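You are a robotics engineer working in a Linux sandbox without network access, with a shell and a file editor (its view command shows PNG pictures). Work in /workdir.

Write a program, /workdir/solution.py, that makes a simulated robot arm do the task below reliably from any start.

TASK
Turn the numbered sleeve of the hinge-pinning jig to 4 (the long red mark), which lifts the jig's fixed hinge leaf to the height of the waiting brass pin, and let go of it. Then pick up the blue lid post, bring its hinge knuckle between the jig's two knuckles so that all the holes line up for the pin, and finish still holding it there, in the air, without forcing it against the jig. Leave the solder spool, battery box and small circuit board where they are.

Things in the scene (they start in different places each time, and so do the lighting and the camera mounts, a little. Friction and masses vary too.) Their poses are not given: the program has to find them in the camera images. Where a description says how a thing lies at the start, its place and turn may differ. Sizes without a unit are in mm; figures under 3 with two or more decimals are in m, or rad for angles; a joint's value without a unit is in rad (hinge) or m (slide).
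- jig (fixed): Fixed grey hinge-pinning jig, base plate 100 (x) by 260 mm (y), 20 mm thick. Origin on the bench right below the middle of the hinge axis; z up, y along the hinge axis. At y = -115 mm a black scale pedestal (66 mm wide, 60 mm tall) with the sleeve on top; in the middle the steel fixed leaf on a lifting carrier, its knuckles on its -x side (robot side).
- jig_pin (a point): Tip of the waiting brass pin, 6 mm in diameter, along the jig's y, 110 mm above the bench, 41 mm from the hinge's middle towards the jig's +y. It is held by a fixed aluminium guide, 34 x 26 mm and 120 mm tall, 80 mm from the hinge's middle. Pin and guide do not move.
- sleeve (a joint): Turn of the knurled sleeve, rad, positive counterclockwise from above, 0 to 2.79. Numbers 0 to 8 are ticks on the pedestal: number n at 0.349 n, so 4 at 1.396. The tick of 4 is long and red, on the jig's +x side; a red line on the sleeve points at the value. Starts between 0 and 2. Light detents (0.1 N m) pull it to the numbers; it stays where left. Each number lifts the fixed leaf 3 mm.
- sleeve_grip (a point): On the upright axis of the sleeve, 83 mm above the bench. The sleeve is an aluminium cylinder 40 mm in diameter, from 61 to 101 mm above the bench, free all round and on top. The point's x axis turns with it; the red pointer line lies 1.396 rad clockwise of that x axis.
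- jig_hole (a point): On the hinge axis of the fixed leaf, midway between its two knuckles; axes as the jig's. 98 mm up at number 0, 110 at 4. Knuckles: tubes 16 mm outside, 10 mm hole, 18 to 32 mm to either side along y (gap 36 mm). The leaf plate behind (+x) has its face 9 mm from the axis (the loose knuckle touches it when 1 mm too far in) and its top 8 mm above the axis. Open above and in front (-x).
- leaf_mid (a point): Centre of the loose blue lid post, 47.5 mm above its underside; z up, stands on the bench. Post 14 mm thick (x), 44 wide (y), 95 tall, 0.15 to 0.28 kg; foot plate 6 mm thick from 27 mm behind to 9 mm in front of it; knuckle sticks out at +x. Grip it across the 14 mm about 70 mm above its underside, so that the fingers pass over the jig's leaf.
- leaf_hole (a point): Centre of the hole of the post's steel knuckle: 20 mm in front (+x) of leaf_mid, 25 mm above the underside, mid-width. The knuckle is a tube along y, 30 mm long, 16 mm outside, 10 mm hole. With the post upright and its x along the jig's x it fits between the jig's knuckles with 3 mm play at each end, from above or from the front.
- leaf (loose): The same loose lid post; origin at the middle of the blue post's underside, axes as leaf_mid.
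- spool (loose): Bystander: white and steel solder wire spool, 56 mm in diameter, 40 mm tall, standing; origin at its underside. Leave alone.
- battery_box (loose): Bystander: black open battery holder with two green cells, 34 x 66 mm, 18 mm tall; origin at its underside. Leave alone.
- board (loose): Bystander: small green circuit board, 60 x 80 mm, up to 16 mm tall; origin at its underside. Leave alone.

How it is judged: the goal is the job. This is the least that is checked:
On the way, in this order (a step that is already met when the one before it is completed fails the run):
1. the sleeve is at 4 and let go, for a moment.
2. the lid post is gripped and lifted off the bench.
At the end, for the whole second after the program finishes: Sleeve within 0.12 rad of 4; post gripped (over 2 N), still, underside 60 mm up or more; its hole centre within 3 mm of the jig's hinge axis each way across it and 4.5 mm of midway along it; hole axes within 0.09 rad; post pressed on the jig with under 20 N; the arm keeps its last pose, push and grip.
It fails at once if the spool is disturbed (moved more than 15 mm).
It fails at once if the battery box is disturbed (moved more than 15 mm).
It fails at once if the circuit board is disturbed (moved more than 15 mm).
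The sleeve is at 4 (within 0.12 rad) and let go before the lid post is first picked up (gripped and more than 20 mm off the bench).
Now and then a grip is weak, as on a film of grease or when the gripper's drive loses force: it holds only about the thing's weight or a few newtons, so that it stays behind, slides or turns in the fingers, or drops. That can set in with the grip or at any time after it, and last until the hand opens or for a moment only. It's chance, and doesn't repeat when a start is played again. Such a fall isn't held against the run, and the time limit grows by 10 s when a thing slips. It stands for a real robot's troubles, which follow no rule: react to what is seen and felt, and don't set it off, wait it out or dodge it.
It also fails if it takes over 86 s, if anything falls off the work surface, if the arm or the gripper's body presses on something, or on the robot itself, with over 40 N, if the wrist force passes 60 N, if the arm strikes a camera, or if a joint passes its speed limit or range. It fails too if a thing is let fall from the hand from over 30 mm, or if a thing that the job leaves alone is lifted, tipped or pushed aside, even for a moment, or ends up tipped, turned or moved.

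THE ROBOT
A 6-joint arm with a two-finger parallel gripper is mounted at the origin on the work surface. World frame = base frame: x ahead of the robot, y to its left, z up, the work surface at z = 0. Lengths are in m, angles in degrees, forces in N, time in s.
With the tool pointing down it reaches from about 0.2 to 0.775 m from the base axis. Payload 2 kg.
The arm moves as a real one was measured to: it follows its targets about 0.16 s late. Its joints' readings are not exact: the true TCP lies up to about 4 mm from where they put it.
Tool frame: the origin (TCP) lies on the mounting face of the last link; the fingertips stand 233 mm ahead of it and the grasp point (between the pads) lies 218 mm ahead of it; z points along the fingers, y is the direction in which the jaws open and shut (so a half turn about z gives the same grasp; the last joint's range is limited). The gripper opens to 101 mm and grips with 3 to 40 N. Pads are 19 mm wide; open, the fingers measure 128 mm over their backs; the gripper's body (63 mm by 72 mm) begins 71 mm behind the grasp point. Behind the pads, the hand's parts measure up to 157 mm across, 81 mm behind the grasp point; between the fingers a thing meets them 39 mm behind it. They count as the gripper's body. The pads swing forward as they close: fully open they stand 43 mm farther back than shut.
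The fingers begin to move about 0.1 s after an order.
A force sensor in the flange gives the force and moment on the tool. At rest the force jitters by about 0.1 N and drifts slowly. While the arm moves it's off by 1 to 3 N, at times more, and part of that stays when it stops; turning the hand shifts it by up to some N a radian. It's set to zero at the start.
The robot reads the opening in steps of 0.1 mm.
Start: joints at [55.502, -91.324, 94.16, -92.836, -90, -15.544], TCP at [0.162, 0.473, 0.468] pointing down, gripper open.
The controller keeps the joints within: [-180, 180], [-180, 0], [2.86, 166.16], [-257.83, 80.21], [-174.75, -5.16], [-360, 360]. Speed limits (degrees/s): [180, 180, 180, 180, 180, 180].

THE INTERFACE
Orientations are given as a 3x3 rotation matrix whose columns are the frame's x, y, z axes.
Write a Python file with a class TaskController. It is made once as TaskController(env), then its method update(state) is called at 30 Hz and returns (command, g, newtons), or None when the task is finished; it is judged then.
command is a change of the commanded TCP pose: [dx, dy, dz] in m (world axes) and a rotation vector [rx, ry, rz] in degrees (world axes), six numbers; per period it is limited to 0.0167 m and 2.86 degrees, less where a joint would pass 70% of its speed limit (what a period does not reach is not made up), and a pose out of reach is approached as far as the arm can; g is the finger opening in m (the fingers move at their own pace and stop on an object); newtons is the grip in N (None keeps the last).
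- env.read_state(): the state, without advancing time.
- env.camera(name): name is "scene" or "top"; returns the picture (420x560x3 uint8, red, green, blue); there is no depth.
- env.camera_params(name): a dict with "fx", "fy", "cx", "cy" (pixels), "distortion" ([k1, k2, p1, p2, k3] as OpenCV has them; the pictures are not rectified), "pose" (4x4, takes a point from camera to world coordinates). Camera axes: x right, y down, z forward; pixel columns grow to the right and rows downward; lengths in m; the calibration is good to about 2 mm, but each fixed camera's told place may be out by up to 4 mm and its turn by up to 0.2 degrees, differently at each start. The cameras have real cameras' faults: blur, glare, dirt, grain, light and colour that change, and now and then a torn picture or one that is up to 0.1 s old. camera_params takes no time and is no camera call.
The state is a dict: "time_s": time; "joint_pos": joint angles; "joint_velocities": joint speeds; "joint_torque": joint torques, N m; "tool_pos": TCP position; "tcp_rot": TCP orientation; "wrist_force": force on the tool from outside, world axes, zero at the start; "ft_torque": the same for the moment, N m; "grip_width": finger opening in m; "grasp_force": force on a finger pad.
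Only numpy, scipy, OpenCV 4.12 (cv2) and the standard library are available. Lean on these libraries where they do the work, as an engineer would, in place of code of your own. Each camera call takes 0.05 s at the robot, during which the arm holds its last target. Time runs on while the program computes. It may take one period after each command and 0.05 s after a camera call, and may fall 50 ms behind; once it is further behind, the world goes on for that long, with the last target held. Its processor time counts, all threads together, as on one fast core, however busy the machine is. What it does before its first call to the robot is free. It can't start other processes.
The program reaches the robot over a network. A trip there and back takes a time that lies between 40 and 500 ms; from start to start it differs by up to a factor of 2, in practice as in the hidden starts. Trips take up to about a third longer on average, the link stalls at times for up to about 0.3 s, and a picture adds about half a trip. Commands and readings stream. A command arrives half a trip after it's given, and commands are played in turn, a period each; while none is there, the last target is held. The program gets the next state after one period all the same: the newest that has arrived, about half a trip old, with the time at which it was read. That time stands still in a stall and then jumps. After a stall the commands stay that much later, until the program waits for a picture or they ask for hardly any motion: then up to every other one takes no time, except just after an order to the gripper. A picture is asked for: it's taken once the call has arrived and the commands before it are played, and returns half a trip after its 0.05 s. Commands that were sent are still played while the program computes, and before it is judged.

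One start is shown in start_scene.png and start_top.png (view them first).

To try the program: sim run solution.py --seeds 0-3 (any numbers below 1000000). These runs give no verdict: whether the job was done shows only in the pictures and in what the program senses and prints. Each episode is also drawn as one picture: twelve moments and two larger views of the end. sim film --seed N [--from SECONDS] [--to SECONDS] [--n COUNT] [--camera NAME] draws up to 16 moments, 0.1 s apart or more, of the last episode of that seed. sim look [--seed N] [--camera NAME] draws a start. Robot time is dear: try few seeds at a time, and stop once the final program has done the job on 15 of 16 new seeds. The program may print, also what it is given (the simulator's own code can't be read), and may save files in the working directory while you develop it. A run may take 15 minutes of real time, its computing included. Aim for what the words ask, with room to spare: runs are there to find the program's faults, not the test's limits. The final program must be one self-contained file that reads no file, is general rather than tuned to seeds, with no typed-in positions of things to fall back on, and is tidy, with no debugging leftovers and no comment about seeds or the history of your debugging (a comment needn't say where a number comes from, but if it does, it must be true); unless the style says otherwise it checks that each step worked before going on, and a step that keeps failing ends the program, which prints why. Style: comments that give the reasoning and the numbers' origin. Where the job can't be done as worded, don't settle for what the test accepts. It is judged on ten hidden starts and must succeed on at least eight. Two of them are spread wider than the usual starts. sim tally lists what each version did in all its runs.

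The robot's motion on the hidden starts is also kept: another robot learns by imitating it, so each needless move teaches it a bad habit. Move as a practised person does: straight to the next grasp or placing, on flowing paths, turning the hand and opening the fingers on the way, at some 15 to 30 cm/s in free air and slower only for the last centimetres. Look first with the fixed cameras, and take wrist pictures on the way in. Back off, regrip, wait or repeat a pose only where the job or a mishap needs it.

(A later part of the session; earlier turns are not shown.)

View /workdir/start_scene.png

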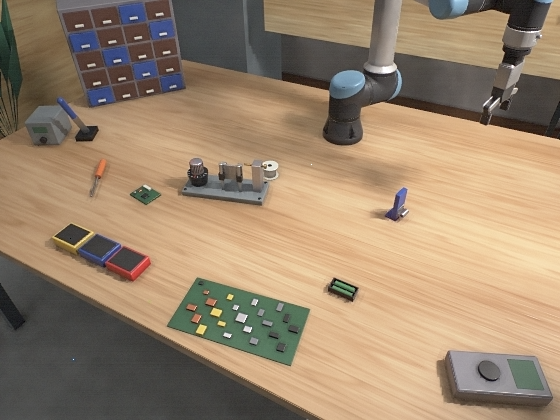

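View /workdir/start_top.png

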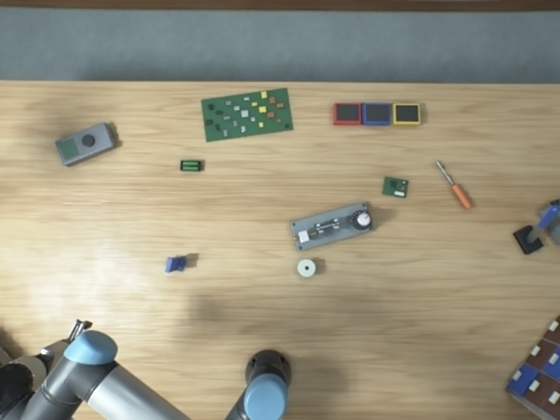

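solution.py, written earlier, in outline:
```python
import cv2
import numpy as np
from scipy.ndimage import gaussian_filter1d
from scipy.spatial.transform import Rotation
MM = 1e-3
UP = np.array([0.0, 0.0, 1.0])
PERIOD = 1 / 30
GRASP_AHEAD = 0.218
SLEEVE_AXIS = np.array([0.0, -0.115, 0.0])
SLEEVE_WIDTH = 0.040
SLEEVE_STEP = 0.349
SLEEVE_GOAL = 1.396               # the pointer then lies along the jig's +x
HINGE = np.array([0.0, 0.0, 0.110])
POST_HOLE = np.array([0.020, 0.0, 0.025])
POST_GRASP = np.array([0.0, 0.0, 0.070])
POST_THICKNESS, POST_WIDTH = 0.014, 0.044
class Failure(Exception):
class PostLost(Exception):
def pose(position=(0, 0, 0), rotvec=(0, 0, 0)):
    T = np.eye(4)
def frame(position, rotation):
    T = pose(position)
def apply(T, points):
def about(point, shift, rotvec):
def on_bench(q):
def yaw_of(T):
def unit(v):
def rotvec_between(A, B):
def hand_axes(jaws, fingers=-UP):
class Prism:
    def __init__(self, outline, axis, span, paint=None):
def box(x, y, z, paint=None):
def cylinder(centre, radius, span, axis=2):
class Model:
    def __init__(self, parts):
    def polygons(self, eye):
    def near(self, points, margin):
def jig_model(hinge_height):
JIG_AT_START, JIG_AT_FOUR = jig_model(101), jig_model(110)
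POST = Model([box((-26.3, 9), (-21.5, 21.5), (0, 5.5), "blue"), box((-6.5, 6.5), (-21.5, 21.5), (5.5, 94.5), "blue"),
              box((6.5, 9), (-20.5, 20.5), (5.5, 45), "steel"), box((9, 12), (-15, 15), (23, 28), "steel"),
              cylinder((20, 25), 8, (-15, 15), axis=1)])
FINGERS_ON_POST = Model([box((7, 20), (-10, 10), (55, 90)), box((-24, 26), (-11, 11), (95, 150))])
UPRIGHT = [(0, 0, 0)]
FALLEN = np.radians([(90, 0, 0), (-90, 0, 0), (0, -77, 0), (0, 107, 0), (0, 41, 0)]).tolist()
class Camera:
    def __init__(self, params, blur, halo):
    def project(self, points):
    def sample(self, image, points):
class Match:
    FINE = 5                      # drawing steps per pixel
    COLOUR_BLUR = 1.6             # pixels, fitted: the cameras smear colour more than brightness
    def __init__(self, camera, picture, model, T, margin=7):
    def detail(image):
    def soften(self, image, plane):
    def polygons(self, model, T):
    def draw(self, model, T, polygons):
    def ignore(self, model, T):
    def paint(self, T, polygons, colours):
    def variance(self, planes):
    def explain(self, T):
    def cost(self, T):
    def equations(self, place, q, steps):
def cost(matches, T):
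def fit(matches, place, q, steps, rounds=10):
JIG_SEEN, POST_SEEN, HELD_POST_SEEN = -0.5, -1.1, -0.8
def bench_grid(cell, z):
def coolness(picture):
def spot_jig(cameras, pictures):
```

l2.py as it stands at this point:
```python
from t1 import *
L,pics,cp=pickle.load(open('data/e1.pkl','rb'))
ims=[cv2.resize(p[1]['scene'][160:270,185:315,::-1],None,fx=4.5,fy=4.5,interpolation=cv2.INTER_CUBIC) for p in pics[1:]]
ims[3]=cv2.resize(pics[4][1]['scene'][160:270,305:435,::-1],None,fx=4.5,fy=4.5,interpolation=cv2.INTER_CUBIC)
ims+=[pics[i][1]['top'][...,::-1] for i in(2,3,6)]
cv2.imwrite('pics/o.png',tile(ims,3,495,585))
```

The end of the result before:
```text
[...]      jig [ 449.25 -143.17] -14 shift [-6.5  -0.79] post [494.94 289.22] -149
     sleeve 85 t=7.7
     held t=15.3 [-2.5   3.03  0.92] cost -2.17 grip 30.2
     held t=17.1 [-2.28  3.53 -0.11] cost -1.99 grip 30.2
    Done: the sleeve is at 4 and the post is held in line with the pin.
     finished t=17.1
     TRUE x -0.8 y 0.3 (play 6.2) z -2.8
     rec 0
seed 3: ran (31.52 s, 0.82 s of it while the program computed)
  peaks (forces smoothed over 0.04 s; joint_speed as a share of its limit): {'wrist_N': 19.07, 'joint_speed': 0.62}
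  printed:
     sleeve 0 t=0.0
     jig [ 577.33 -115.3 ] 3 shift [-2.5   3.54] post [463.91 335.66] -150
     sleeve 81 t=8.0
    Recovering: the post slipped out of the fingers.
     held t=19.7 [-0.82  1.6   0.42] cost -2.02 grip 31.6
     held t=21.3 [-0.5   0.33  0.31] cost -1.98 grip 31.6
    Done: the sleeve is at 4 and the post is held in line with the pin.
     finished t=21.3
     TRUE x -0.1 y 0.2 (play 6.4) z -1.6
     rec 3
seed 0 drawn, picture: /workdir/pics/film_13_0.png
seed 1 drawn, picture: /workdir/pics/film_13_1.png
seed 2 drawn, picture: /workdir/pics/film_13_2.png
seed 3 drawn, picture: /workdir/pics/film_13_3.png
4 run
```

```bash
cd /workdir; cat > util.py <<'E'
from solution import *
import solution,pickle,time,sys
np.set_printoptions(suppress=True,precision=2,linewidth=200)
def overlay(m,T,z=1):
    im=cv2.resize(m.patch.astype(np.uint8)[...,::-1].copy(),None,fx=m.FINE*z,fy=m.FINE*z,interpolation=cv2.INTER_CUBIC)
    L=m.draw(m.model,T,m.polygons(m.model,T)).repeat(z,0).repeat(z,1)
    e=(L!=np.roll(L,1,0))|(L!=np.roll(L,1,1)); im[e]=im[e]*0.4+np.array([0,153,0])
    k=m.mask.reshape(m.size[::-1]).repeat(m.FINE*z,0).repeat(m.FINE*z,1)<.5; im[k]=im[k]*.8+np.array([0,0,40])
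    return im
def tile(ims,n,h,w):
    ims=[cv2.copyMakeBorder(i[:h,:w],0,max(0,h-i.shape[0]),0,max(0,w-i.shape[1]),0) for i in ims]
    while len(ims)%n: ims.append(ims[0]*0)
    return np.vstack([np.hstack(ims[k:k+n]) for k in range(0,len(ims),n)])
def rec(i): return pickle.load(open(f'data/r{i}.pkl','rb'))
def cams(r,poses=None):
    C={"top": Camera(r['cp']["top"],0.8,0),"scene": Camera(r['cp']["scene"],0.55,0.6)}
    for k in poses or {}: C[k].pose=poses[k].copy()
    return C
E
cat > h1.py <<'E'
from util import *
ims=[]
for k in(0,1):
  for i in(1,2,0,3):
    r=rec(i);pic,jig,uns,last,q,cp=r['held'][k];cam=cams(r,{'scene':cp})['scene']
    m=Match(cam,pic,POST,uns@slid(last),8);m.ignore(FINGERS_ON_POST,uns);m.ignore(JIG_AT_FOUR,jig)
    ims.append(overlay(m,uns@slid(q),2))
cv2.imwrite('pics/o.png',tile(ims,4,600,440))
r=rec(3)
for i,(h,g,n,s) in enumerate(r['log']):
    if 10.6<s['time_s']<14 and i%3==0: print(round(s['time_s'],2),(s['tool_pos']+.218*s['tcp_rot'][:,2])*1e3,g,round(s['grip_width']*1e3,1),round(s['grasp_force'],1),s['wrist_force'])
E
python3 h1.py
```

View /workdir/pics/o.png

```text
10.67 [504.47 147.97 190.05] 0.042 42.0 0.0 [-1.75 -0.63 -1.02]
10.76 [499.34 172.04 190.02] 0.042 42.0 0.0 [-1.22  0.19 -1.8 ]
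10.88 [492.66 203.49 190.03] 0.042 42.0 0.0 [-1.24 -0.23 -0.8 ]
10.97 [486.9  230.74 190.06] 0.042 42.0 0.0 [-0.32 -0.49 -0.31]
11.07 [481.17 258.05 189.52] 0.042 42.0 0.0 [-1.4   0.65 -1.19]
11.18 [475.54 284.94 185.78] 0.042 42.0 0.0 [-0.91  0.7  -0.19]
11.25 [471.64 303.59 178.57] 0.042 42.0 0.0 [-1.71  1.48  0.87]
11.37 [466.93 323.72 161.  ] 0.042 42.0 0.0 [-0.69  1.19  1.28]
11.45 [465.57 330.94 145.35] 0.042 42.0 0.0 [-2.15  0.91  0.76]
11.56 [464.63 334.49 120.85] 0.042 42.0 0.0 [-1.46  0.84 -0.13]
11.67 [464.16 335.39  99.88] 0.042 42.0 0.0 [-0.66 -0.02 -1.17]
11.76 [463.96 335.54  87.5 ] 0.0 42.0 0.0 [-0.83  0.06 -0.92]
11.87 [463.92 335.63  78.19] 0.0 42.0 0.0 [-0.09  0.38 -0.99]
11.96 [463.86 335.61  73.26] 0.0 42.0 0.0 [-0.7   0.65 -0.8 ]
12.05 [463.86 335.62  71.08] 0.0 39.0 0.0 [-1.13 -0.04 -0.56]
12.17 [463.9  335.65  70.25] 0.0 24.3 0.0 [-0.78 -0.07 -0.34]
12.27 [464.01 335.71  70.22] 0.0 13.1 32.2 [-0.83 -0.33  0.96]
12.36 [464.06 335.72  70.25] 0.0 13.1 32.7 [-0.98 -0.11  3.27]
12.47 [464.05 335.7   70.21] 0.0 13.4 19.8 [-0.86 -0.13  1.14]
12.57 [464.03 335.7   70.16] 0.0 13.7 12.5 [-0.36  0.4   0.02]
12.66 [463.83 335.62  70.8 ] 0.0 13.7 12.4 [-0.63  0.24 -1.85]
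12.77 [463.74 335.57  75.98] 0.0 13.7 12.4 [-0.65  0.17 -2.37]
12.88 [463.79 335.6   88.36] 0.0 13.6 10.9 [-0.96  0.07 -2.53]
12.96 [463.97 335.3  103.08] 0.0 13.3 10.8 [ 0.01  1.1  -1.99]
13.07 [464.68 328.74 125.53] 0.0 0.5 0.0 [-1.05  1.25  0.06]
13.18 [465.8  310.48 142.26] 0.042 -0.0 0.0 [-0.76  1.02 -0.43]
13.25 [466.68 294.38 148.91] 0.042 -0.0 0.0 [-2.5   0.21 -0.25]
13.36 [467.96 268.64 153.35] 0.042 -0.0 0.0 [-1.41 -0.38  1.58]
13.47 [468.73 249.49 154.65] 0.042 5.1 0.0 [-0.63 -1.1  -0.15]
13.57 [468.86 243.33 154.99] 0.042 17.7 0.0 [-2.25 -0.24 -1.21]
13.67 [468.81 241.47 155.03] 0.042 30.4 0.0 [-1.52  0.2  -0.24]
13.77 [468.71 240.9  155.77] 0.042 41.7 0.0 [-2.25 -0.39 -0.41]
13.87 [468.62 240.73 160.4 ] 0.042 42.0 0.0 [-1.99 -0.54 -1.6 ]
13.94 [468.68 240.72 167.48] 0.042 42.0 0.0 [-2.19 -0.08 -1.14]
```

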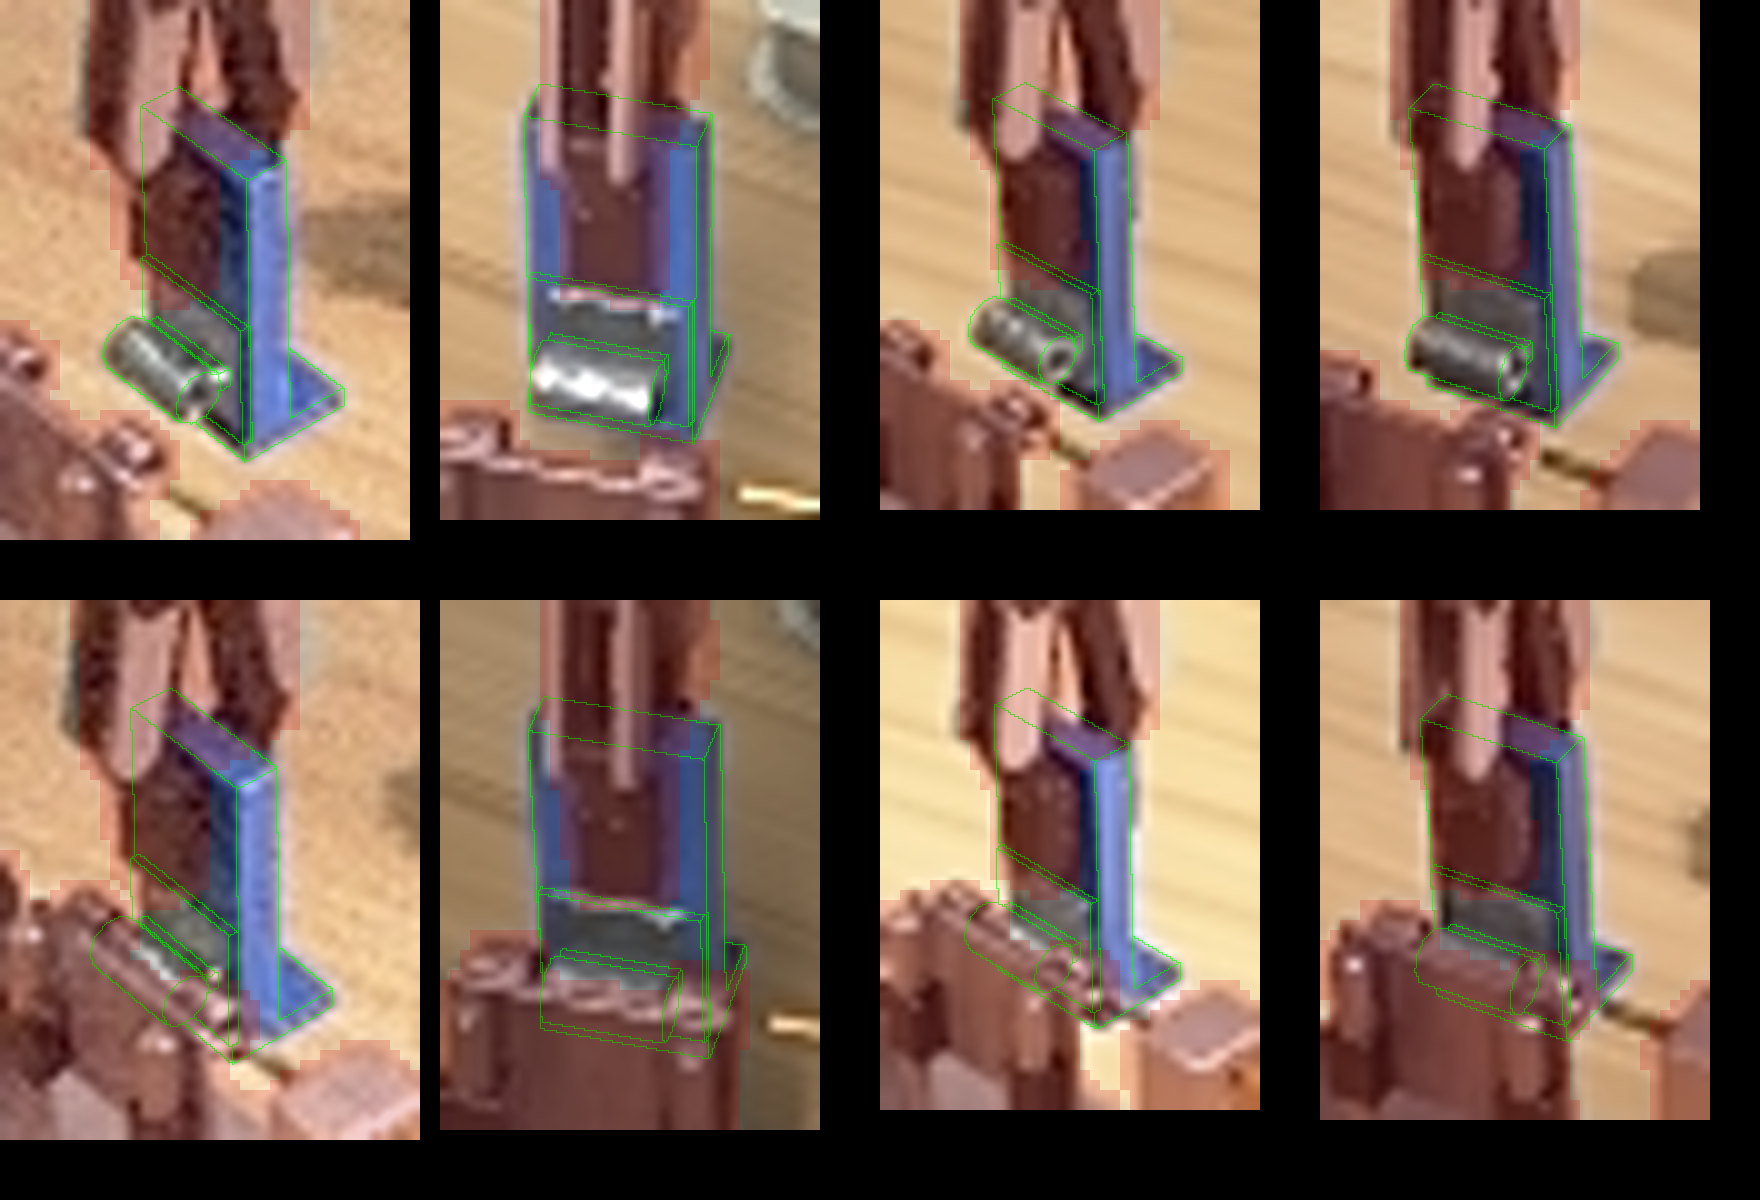

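```bash
cd /workdir; cat > h2.py <<'E'
from util import *
for i in map(int,sys.argv[1:]):
    r=rec(i);L=[l for l in r['log'] if l[3]['time_s']<9]
    k=[j for j,l in enumerate(L) if l[3]['grasp_force']>1 and l[3]['grip_width']>.03]
    if i==0:
      for j in range(k[0]-3,k[-1]+4,2):
        h,g,n,s=L[j];print(round(s['time_s'],2),h[:2,3]*1e3,n,round(s['grip_width']*1e3,1),round(s['grasp_force'],1),s['wrist_force'],s['ft_torque'])
    y=np.unwrap([np.arctan2(L[j][3]['tcp_rot'][1,1],L[j][3]['tcp_rot'][0,1]) for j in k]);y-=y[0]
    M=np.array([L[j][3]['ft_torque'][2] for j in k]);ok=(y>.05)&(y<y[-1]-.05)
    A=np.c_[np.sin(18*y),np.cos(18*y),y*0+1,y][ok];c=np.linalg.lstsq(A,M[ok],rcond=None)[0]
    print(i,'turn',np.degrees(y[-1]).round(1),'amp',np.hypot(*c[:2]).round(3),'start past detent',(np.degrees(np.arctan2(-c[1],-c[0]))/18).round(1),'peak',max(np.linalg.norm(L[j][3]['wrist_force']) for j in k).round(1))
E
python3 h2.py 0 1 2 3
cat > h3.py <<'E'
from util import *
ims=[]
for i in range(4):
    r=rec(i);t,p,jig,cp=r['pics'][1];C=cams(r,cp);u,v=C['scene'].project(apply(jig,[0,-.115,.08])).astype(int)
    im=cv2.resize(p['scene'][v-22:v+22,u-22:u+22,::-1],None,fx=10,fy=10,interpolation=cv2.INTER_CUBIC)
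    for z in(.07,.1):
        a=(C['scene'].project(apply(jig,[.0205,-.115,z]))-[u-22,v-22]+.5)*10;cv2.circle(im,a.astype(int),2,(0,255,0),-1)
    ims.append(im)
cv2.imwrite('pics/o.png',np.hstack(ims))
E
python3 h3.py
```

View /workdir/pics/o.png

```text
5.49 [ 421.41 -254.75] 10 64.0 0.0 [0.08 0.45 0.05] [-0.   -0.02  0.  ]
5.56 [ 421.41 -254.75] 10 55.6 0.0 [-0.17  0.5   0.4 ] [-0.02 -0.02  0.01]
5.64 [ 420.41 -254.77] 10 50.4 6.2 [-12.05   3.07  13.36] [ 0.74  4.17 -0.09]
5.71 [ 418.41 -254.89] 10 50.3 6.2 [-12.04   2.8   13.32] [ 0.79  4.19 -0.1 ]
5.77 [ 416.55 -254.96] 10 50.3 6.2 [-12.2    2.77  13.37] [ 0.81  4.2  -0.1 ]
5.84 [ 415.63 -254.99] 10 50.3 6.3 [-12.07   3.06  13.36] [ 0.82  4.2  -0.1 ]
5.91 [ 415.24 -255.  ] 25 50.3 6.3 [-12.02   3.18  13.42] [ 0.82  4.2  -0.1 ]
5.97 [ 415.07 -255.02] 25 50.1 5.8 [-10.99   2.93  12.75] [ 0.78  3.83 -0.1 ]
6.04 [ 415.02 -255.04] 25 47.8 6.2 [-11.74   2.74  13.27] [ 0.58  4.12 -0.08]
6.08 [ 414.98 -255.1 ] 25 46.3 6.2 [-12.14   2.14  13.66] [ 0.53  4.14 -0.07]
6.17 [ 414.97 -255.17] 25 39.6 18.4 [-19.28   4.03  22.14] [0.96 6.62 0.03]
6.22 [ 414.92 -255.4 ] 25 39.6 19.1 [-13.93   2.04  18.04] [ 0.55  5.05 -0.07]
6.29 [ 414.89 -255.51] 25 39.6 20.0 [-7.89  1.15 14.33] [ 0.24  3.2  -0.13]
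6.38 [ 414.87 -255.57] 25 39.6 20.4 [-4.76  1.07 12.25] [ 0.07  2.19 -0.15]
6.42 [ 414.87 -255.6 ] 25 39.6 20.5 [-3.71  0.71 11.83] [ 0.06  1.89 -0.18]
6.49 [ 414.86 -255.61] 25 39.6 20.6 [-3.07  1.1  12.08] [ 0.14  1.68 -0.23]
6.58 [ 414.86 -255.62] 25 39.6 20.6 [-2.22  2.16 11.44] [ 0.45  1.53 -0.21]
6.64 [ 414.87 -255.63] 25 39.6 20.5 [-3.04  3.12 12.17] [ 0.7   1.45 -0.08]
6.7 [ 414.88 -255.64] 25 39.6 20.4 [-1.75  4.24 12.09] [0.82 1.38 0.01]
6.78 [ 414.89 -255.65] 25 39.6 20.5 [-1.81  5.04 12.53] [ 0.95  1.29 -0.05]
6.84 [ 414.91 -255.65] 25 39.6 20.6 [-1.24  5.09 13.13] [ 1.02  1.21 -0.21]
6.9 [ 414.93 -255.66] 25 39.6 20.7 [-2.22  5.03 12.99] [ 1.05  1.16 -0.22]
6.97 [ 414.95 -255.66] 25 39.6 20.5 [-2.32  4.88 12.46] [ 1.06  1.09 -0.05]
7.03 [ 414.97 -255.67] 25 39.6 20.4 [-2.14  6.09 12.63] [1.06 1.07 0.02]
7.11 [ 414.98 -255.66] 25 39.6 20.5 [-1.59  6.09 13.34] [ 1.1   1.04 -0.09]
7.17 [ 415.   -255.66] 25 39.6 20.7 [-1.67  6.11 12.88] [ 1.14  1.   -0.2 ]
7.22 [ 415.02 -255.66] 25 39.6 20.7 [-2.26  6.27 12.64] [ 1.18  1.01 -0.2 ]
7.3 [ 415.04 -255.64] 25 39.6 20.5 [-2.1   6.32 13.23] [ 1.23  1.02 -0.04]
7.37 [ 415.07 -255.63] 25 39.6 20.4 [-3.04  7.01 13.05] [1.26 1.04 0.06]
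7.44 [ 415.07 -255.63] 25 39.6 20.5 [-2.91  6.33 13.19] [1.31 1.05 0.04]
7.49 [ 415.07 -255.63] 25 39.6 20.5 [-2.96  7.02 13.22] [ 1.33  1.07 -0.01]
7.54 [ 415.07 -255.63] 25 39.6 20.6 [-3.2   6.94 13.06] [ 1.36  1.08 -0.03]
7.64 [ 415.07 -255.63] 25 39.6 20.6 [-3.19  7.01 13.39] [ 1.38  1.14 -0.07]
8.16 [ 415.07 -255.63] 25 68.0 0.0 [-0.09  1.88 -0.05] [-0.01 -0.01  0.01]
8.21 [ 415.07 -255.63] 25 68.0 0.0 [-0.19  1.63 -0.14] [-0.01 -0.01  0.02]
0 turn 59.7 amp 0.13 start past detent 0.5 peak 29.6
1 turn 39.8 amp 0.129 start past detent -1.1 peak 15.2
2 turn 59.8 amp 0.13 start past detent 0.4 peak 18.3
3 turn 79.5 amp 0.126 start past detent 0.1 peak 19.1
```

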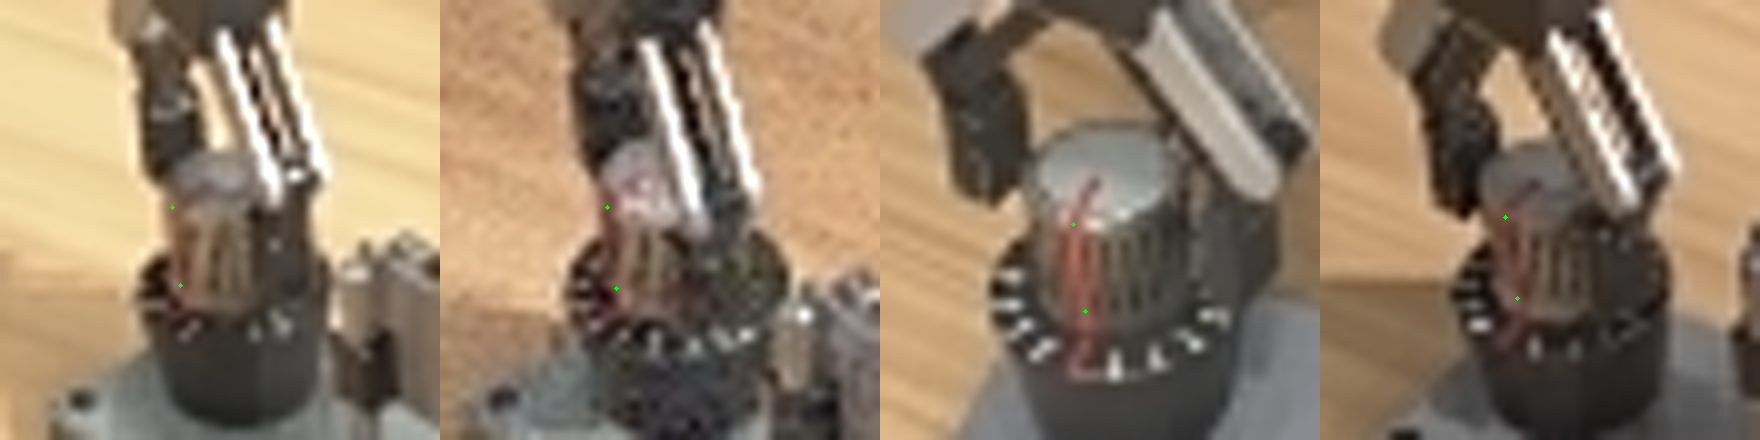

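```bash
cd /workdir; cat > h4.py <<'E'
from util import *
import solution as S
cases=[]
for i in(1,2,0,3):
    r=rec(i)
    for pic,jig,uns,last,q,cp in r['held'][:2]:
        cam=cams(r,{'scene':cp})['scene']
        m=Match(cam,pic,POST,uns@slid(last),8);m.ignore(FINGERS_ON_POST,uns);m.ignore(JIG_AT_FOUR,jig)
        q=q.copy();q[1]=0;q[2]=0
        cases.append((m,(lambda q,u=uns:u@slid(q)),q,(.0012,.0015,.03)))
for i in range(8):
    d=pickle.load(open(f'data/g{i}.pkl','rb'));m0,q=pickle.load(open('data/cases.pkl','rb'))[i]
    cam=Camera(d['scene_p'],.55,.6);cases.append((Match(cam,np.median(d['scene'],0),POST,on_bench(q)),on_bench,q,(.0015,.0015,.04)))
g=dict(px=9,py=17,z0=10,z1=42,n0=23,n1=28,ny=15,f0=-26.3,f1=9,fh=5.5,top=94.5,r=8,ky=15)
def mk(g,re=False):
    G=type('G',(),g)
    M=Model([box((G.f0,G.f1),(-21.5,21.5),(0,G.fh),'b'),box((-6.5,6.5),(-21.5,21.5),(G.fh,G.top),'b'),box((6.5,G.px),(-G.py,G.py),(G.z0,G.z1),'s'),box((G.px,12),(-G.ny,G.ny),(G.n0,G.n1),'s'),cylinder((20,25),G.r,(-G.ky,G.ky),axis=1)])
    c=0
    for m,pl,q,st in cases:
        m.model=M
        if re:q[:]=fit([m],pl,q,st)
        c+=m.cost(pl(q))
    return c/len(cases)
for it in range(4):
    c0=mk(g,it>0)
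    for k in g:
        if k in('top','r','ky','f0','f1','fh'):continue
        st=.5 if k in('px','py') else 1
        for s in(st,-st):
            while (c:=mk({**g,k:g[k]+s}))<c0-1e-4: c0=c;g[k]+=s
    print(c0,g)
mk(g,True)
for m,pl,q,st in cases[:8]:print(q*[1e3,1e3,57.3])
cv2.imwrite('pics/o.png',tile([overlay(m,pl(q),2) for m,pl,q,st in cases[0:8:2]+cases[12:]],4,560,440))
E
OPENBLAS_NUM_THREADS=1 python3 h4.py
```

View /workdir/pics/o.png

```text
-1.910778448975323 {'px': 8.0, 'py': 18.5, 'z0': -1, 'z1': 43, 'n0': 5, 'n1': 28, 'ny': 14, 'f0': -26.3, 'f1': 9, 'fh': 5.5, 'top': 94.5, 'r': 8, 'ky': 15}
-2.1420563648771482 {'px': 8.5, 'py': 18.5, 'z0': -1, 'z1': 43, 'n0': 4, 'n1': 28, 'ny': 14, 'f0': -26.3, 'f1': 9, 'fh': 5.5, 'top': 94.5, 'r': 8, 'ky': 15}
-2.1450095043826813 {'px': 8.5, 'py': 18.5, 'z0': -1, 'z1': 43, 'n0': 4, 'n1': 28, 'ny': 14, 'f0': -26.3, 'f1': 9, 'fh': 5.5, 'top': 94.5, 'r': 8, 'ky': 15}
-2.14628964913249 {'px': 8.5, 'py': 18.5, 'z0': -1, 'z1': 43, 'n0': 4, 'n1': 28, 'ny': 14, 'f0': -26.3, 'f1': 9, 'fh': 5.5, 'top': 94.5, 'r': 8, 'ky': 15}
[3.73 1.64 0.37]
[ 3.15  1.02 -0.43]
[-2.51 -0.49 -0.34]
[-2.74 -1.82 -0.12]
[-2.5   2.91  0.87]
[-2.31  3.25  0.01]
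[-0.77  1.46  0.48]
[-0.54  0.32  0.39]
```

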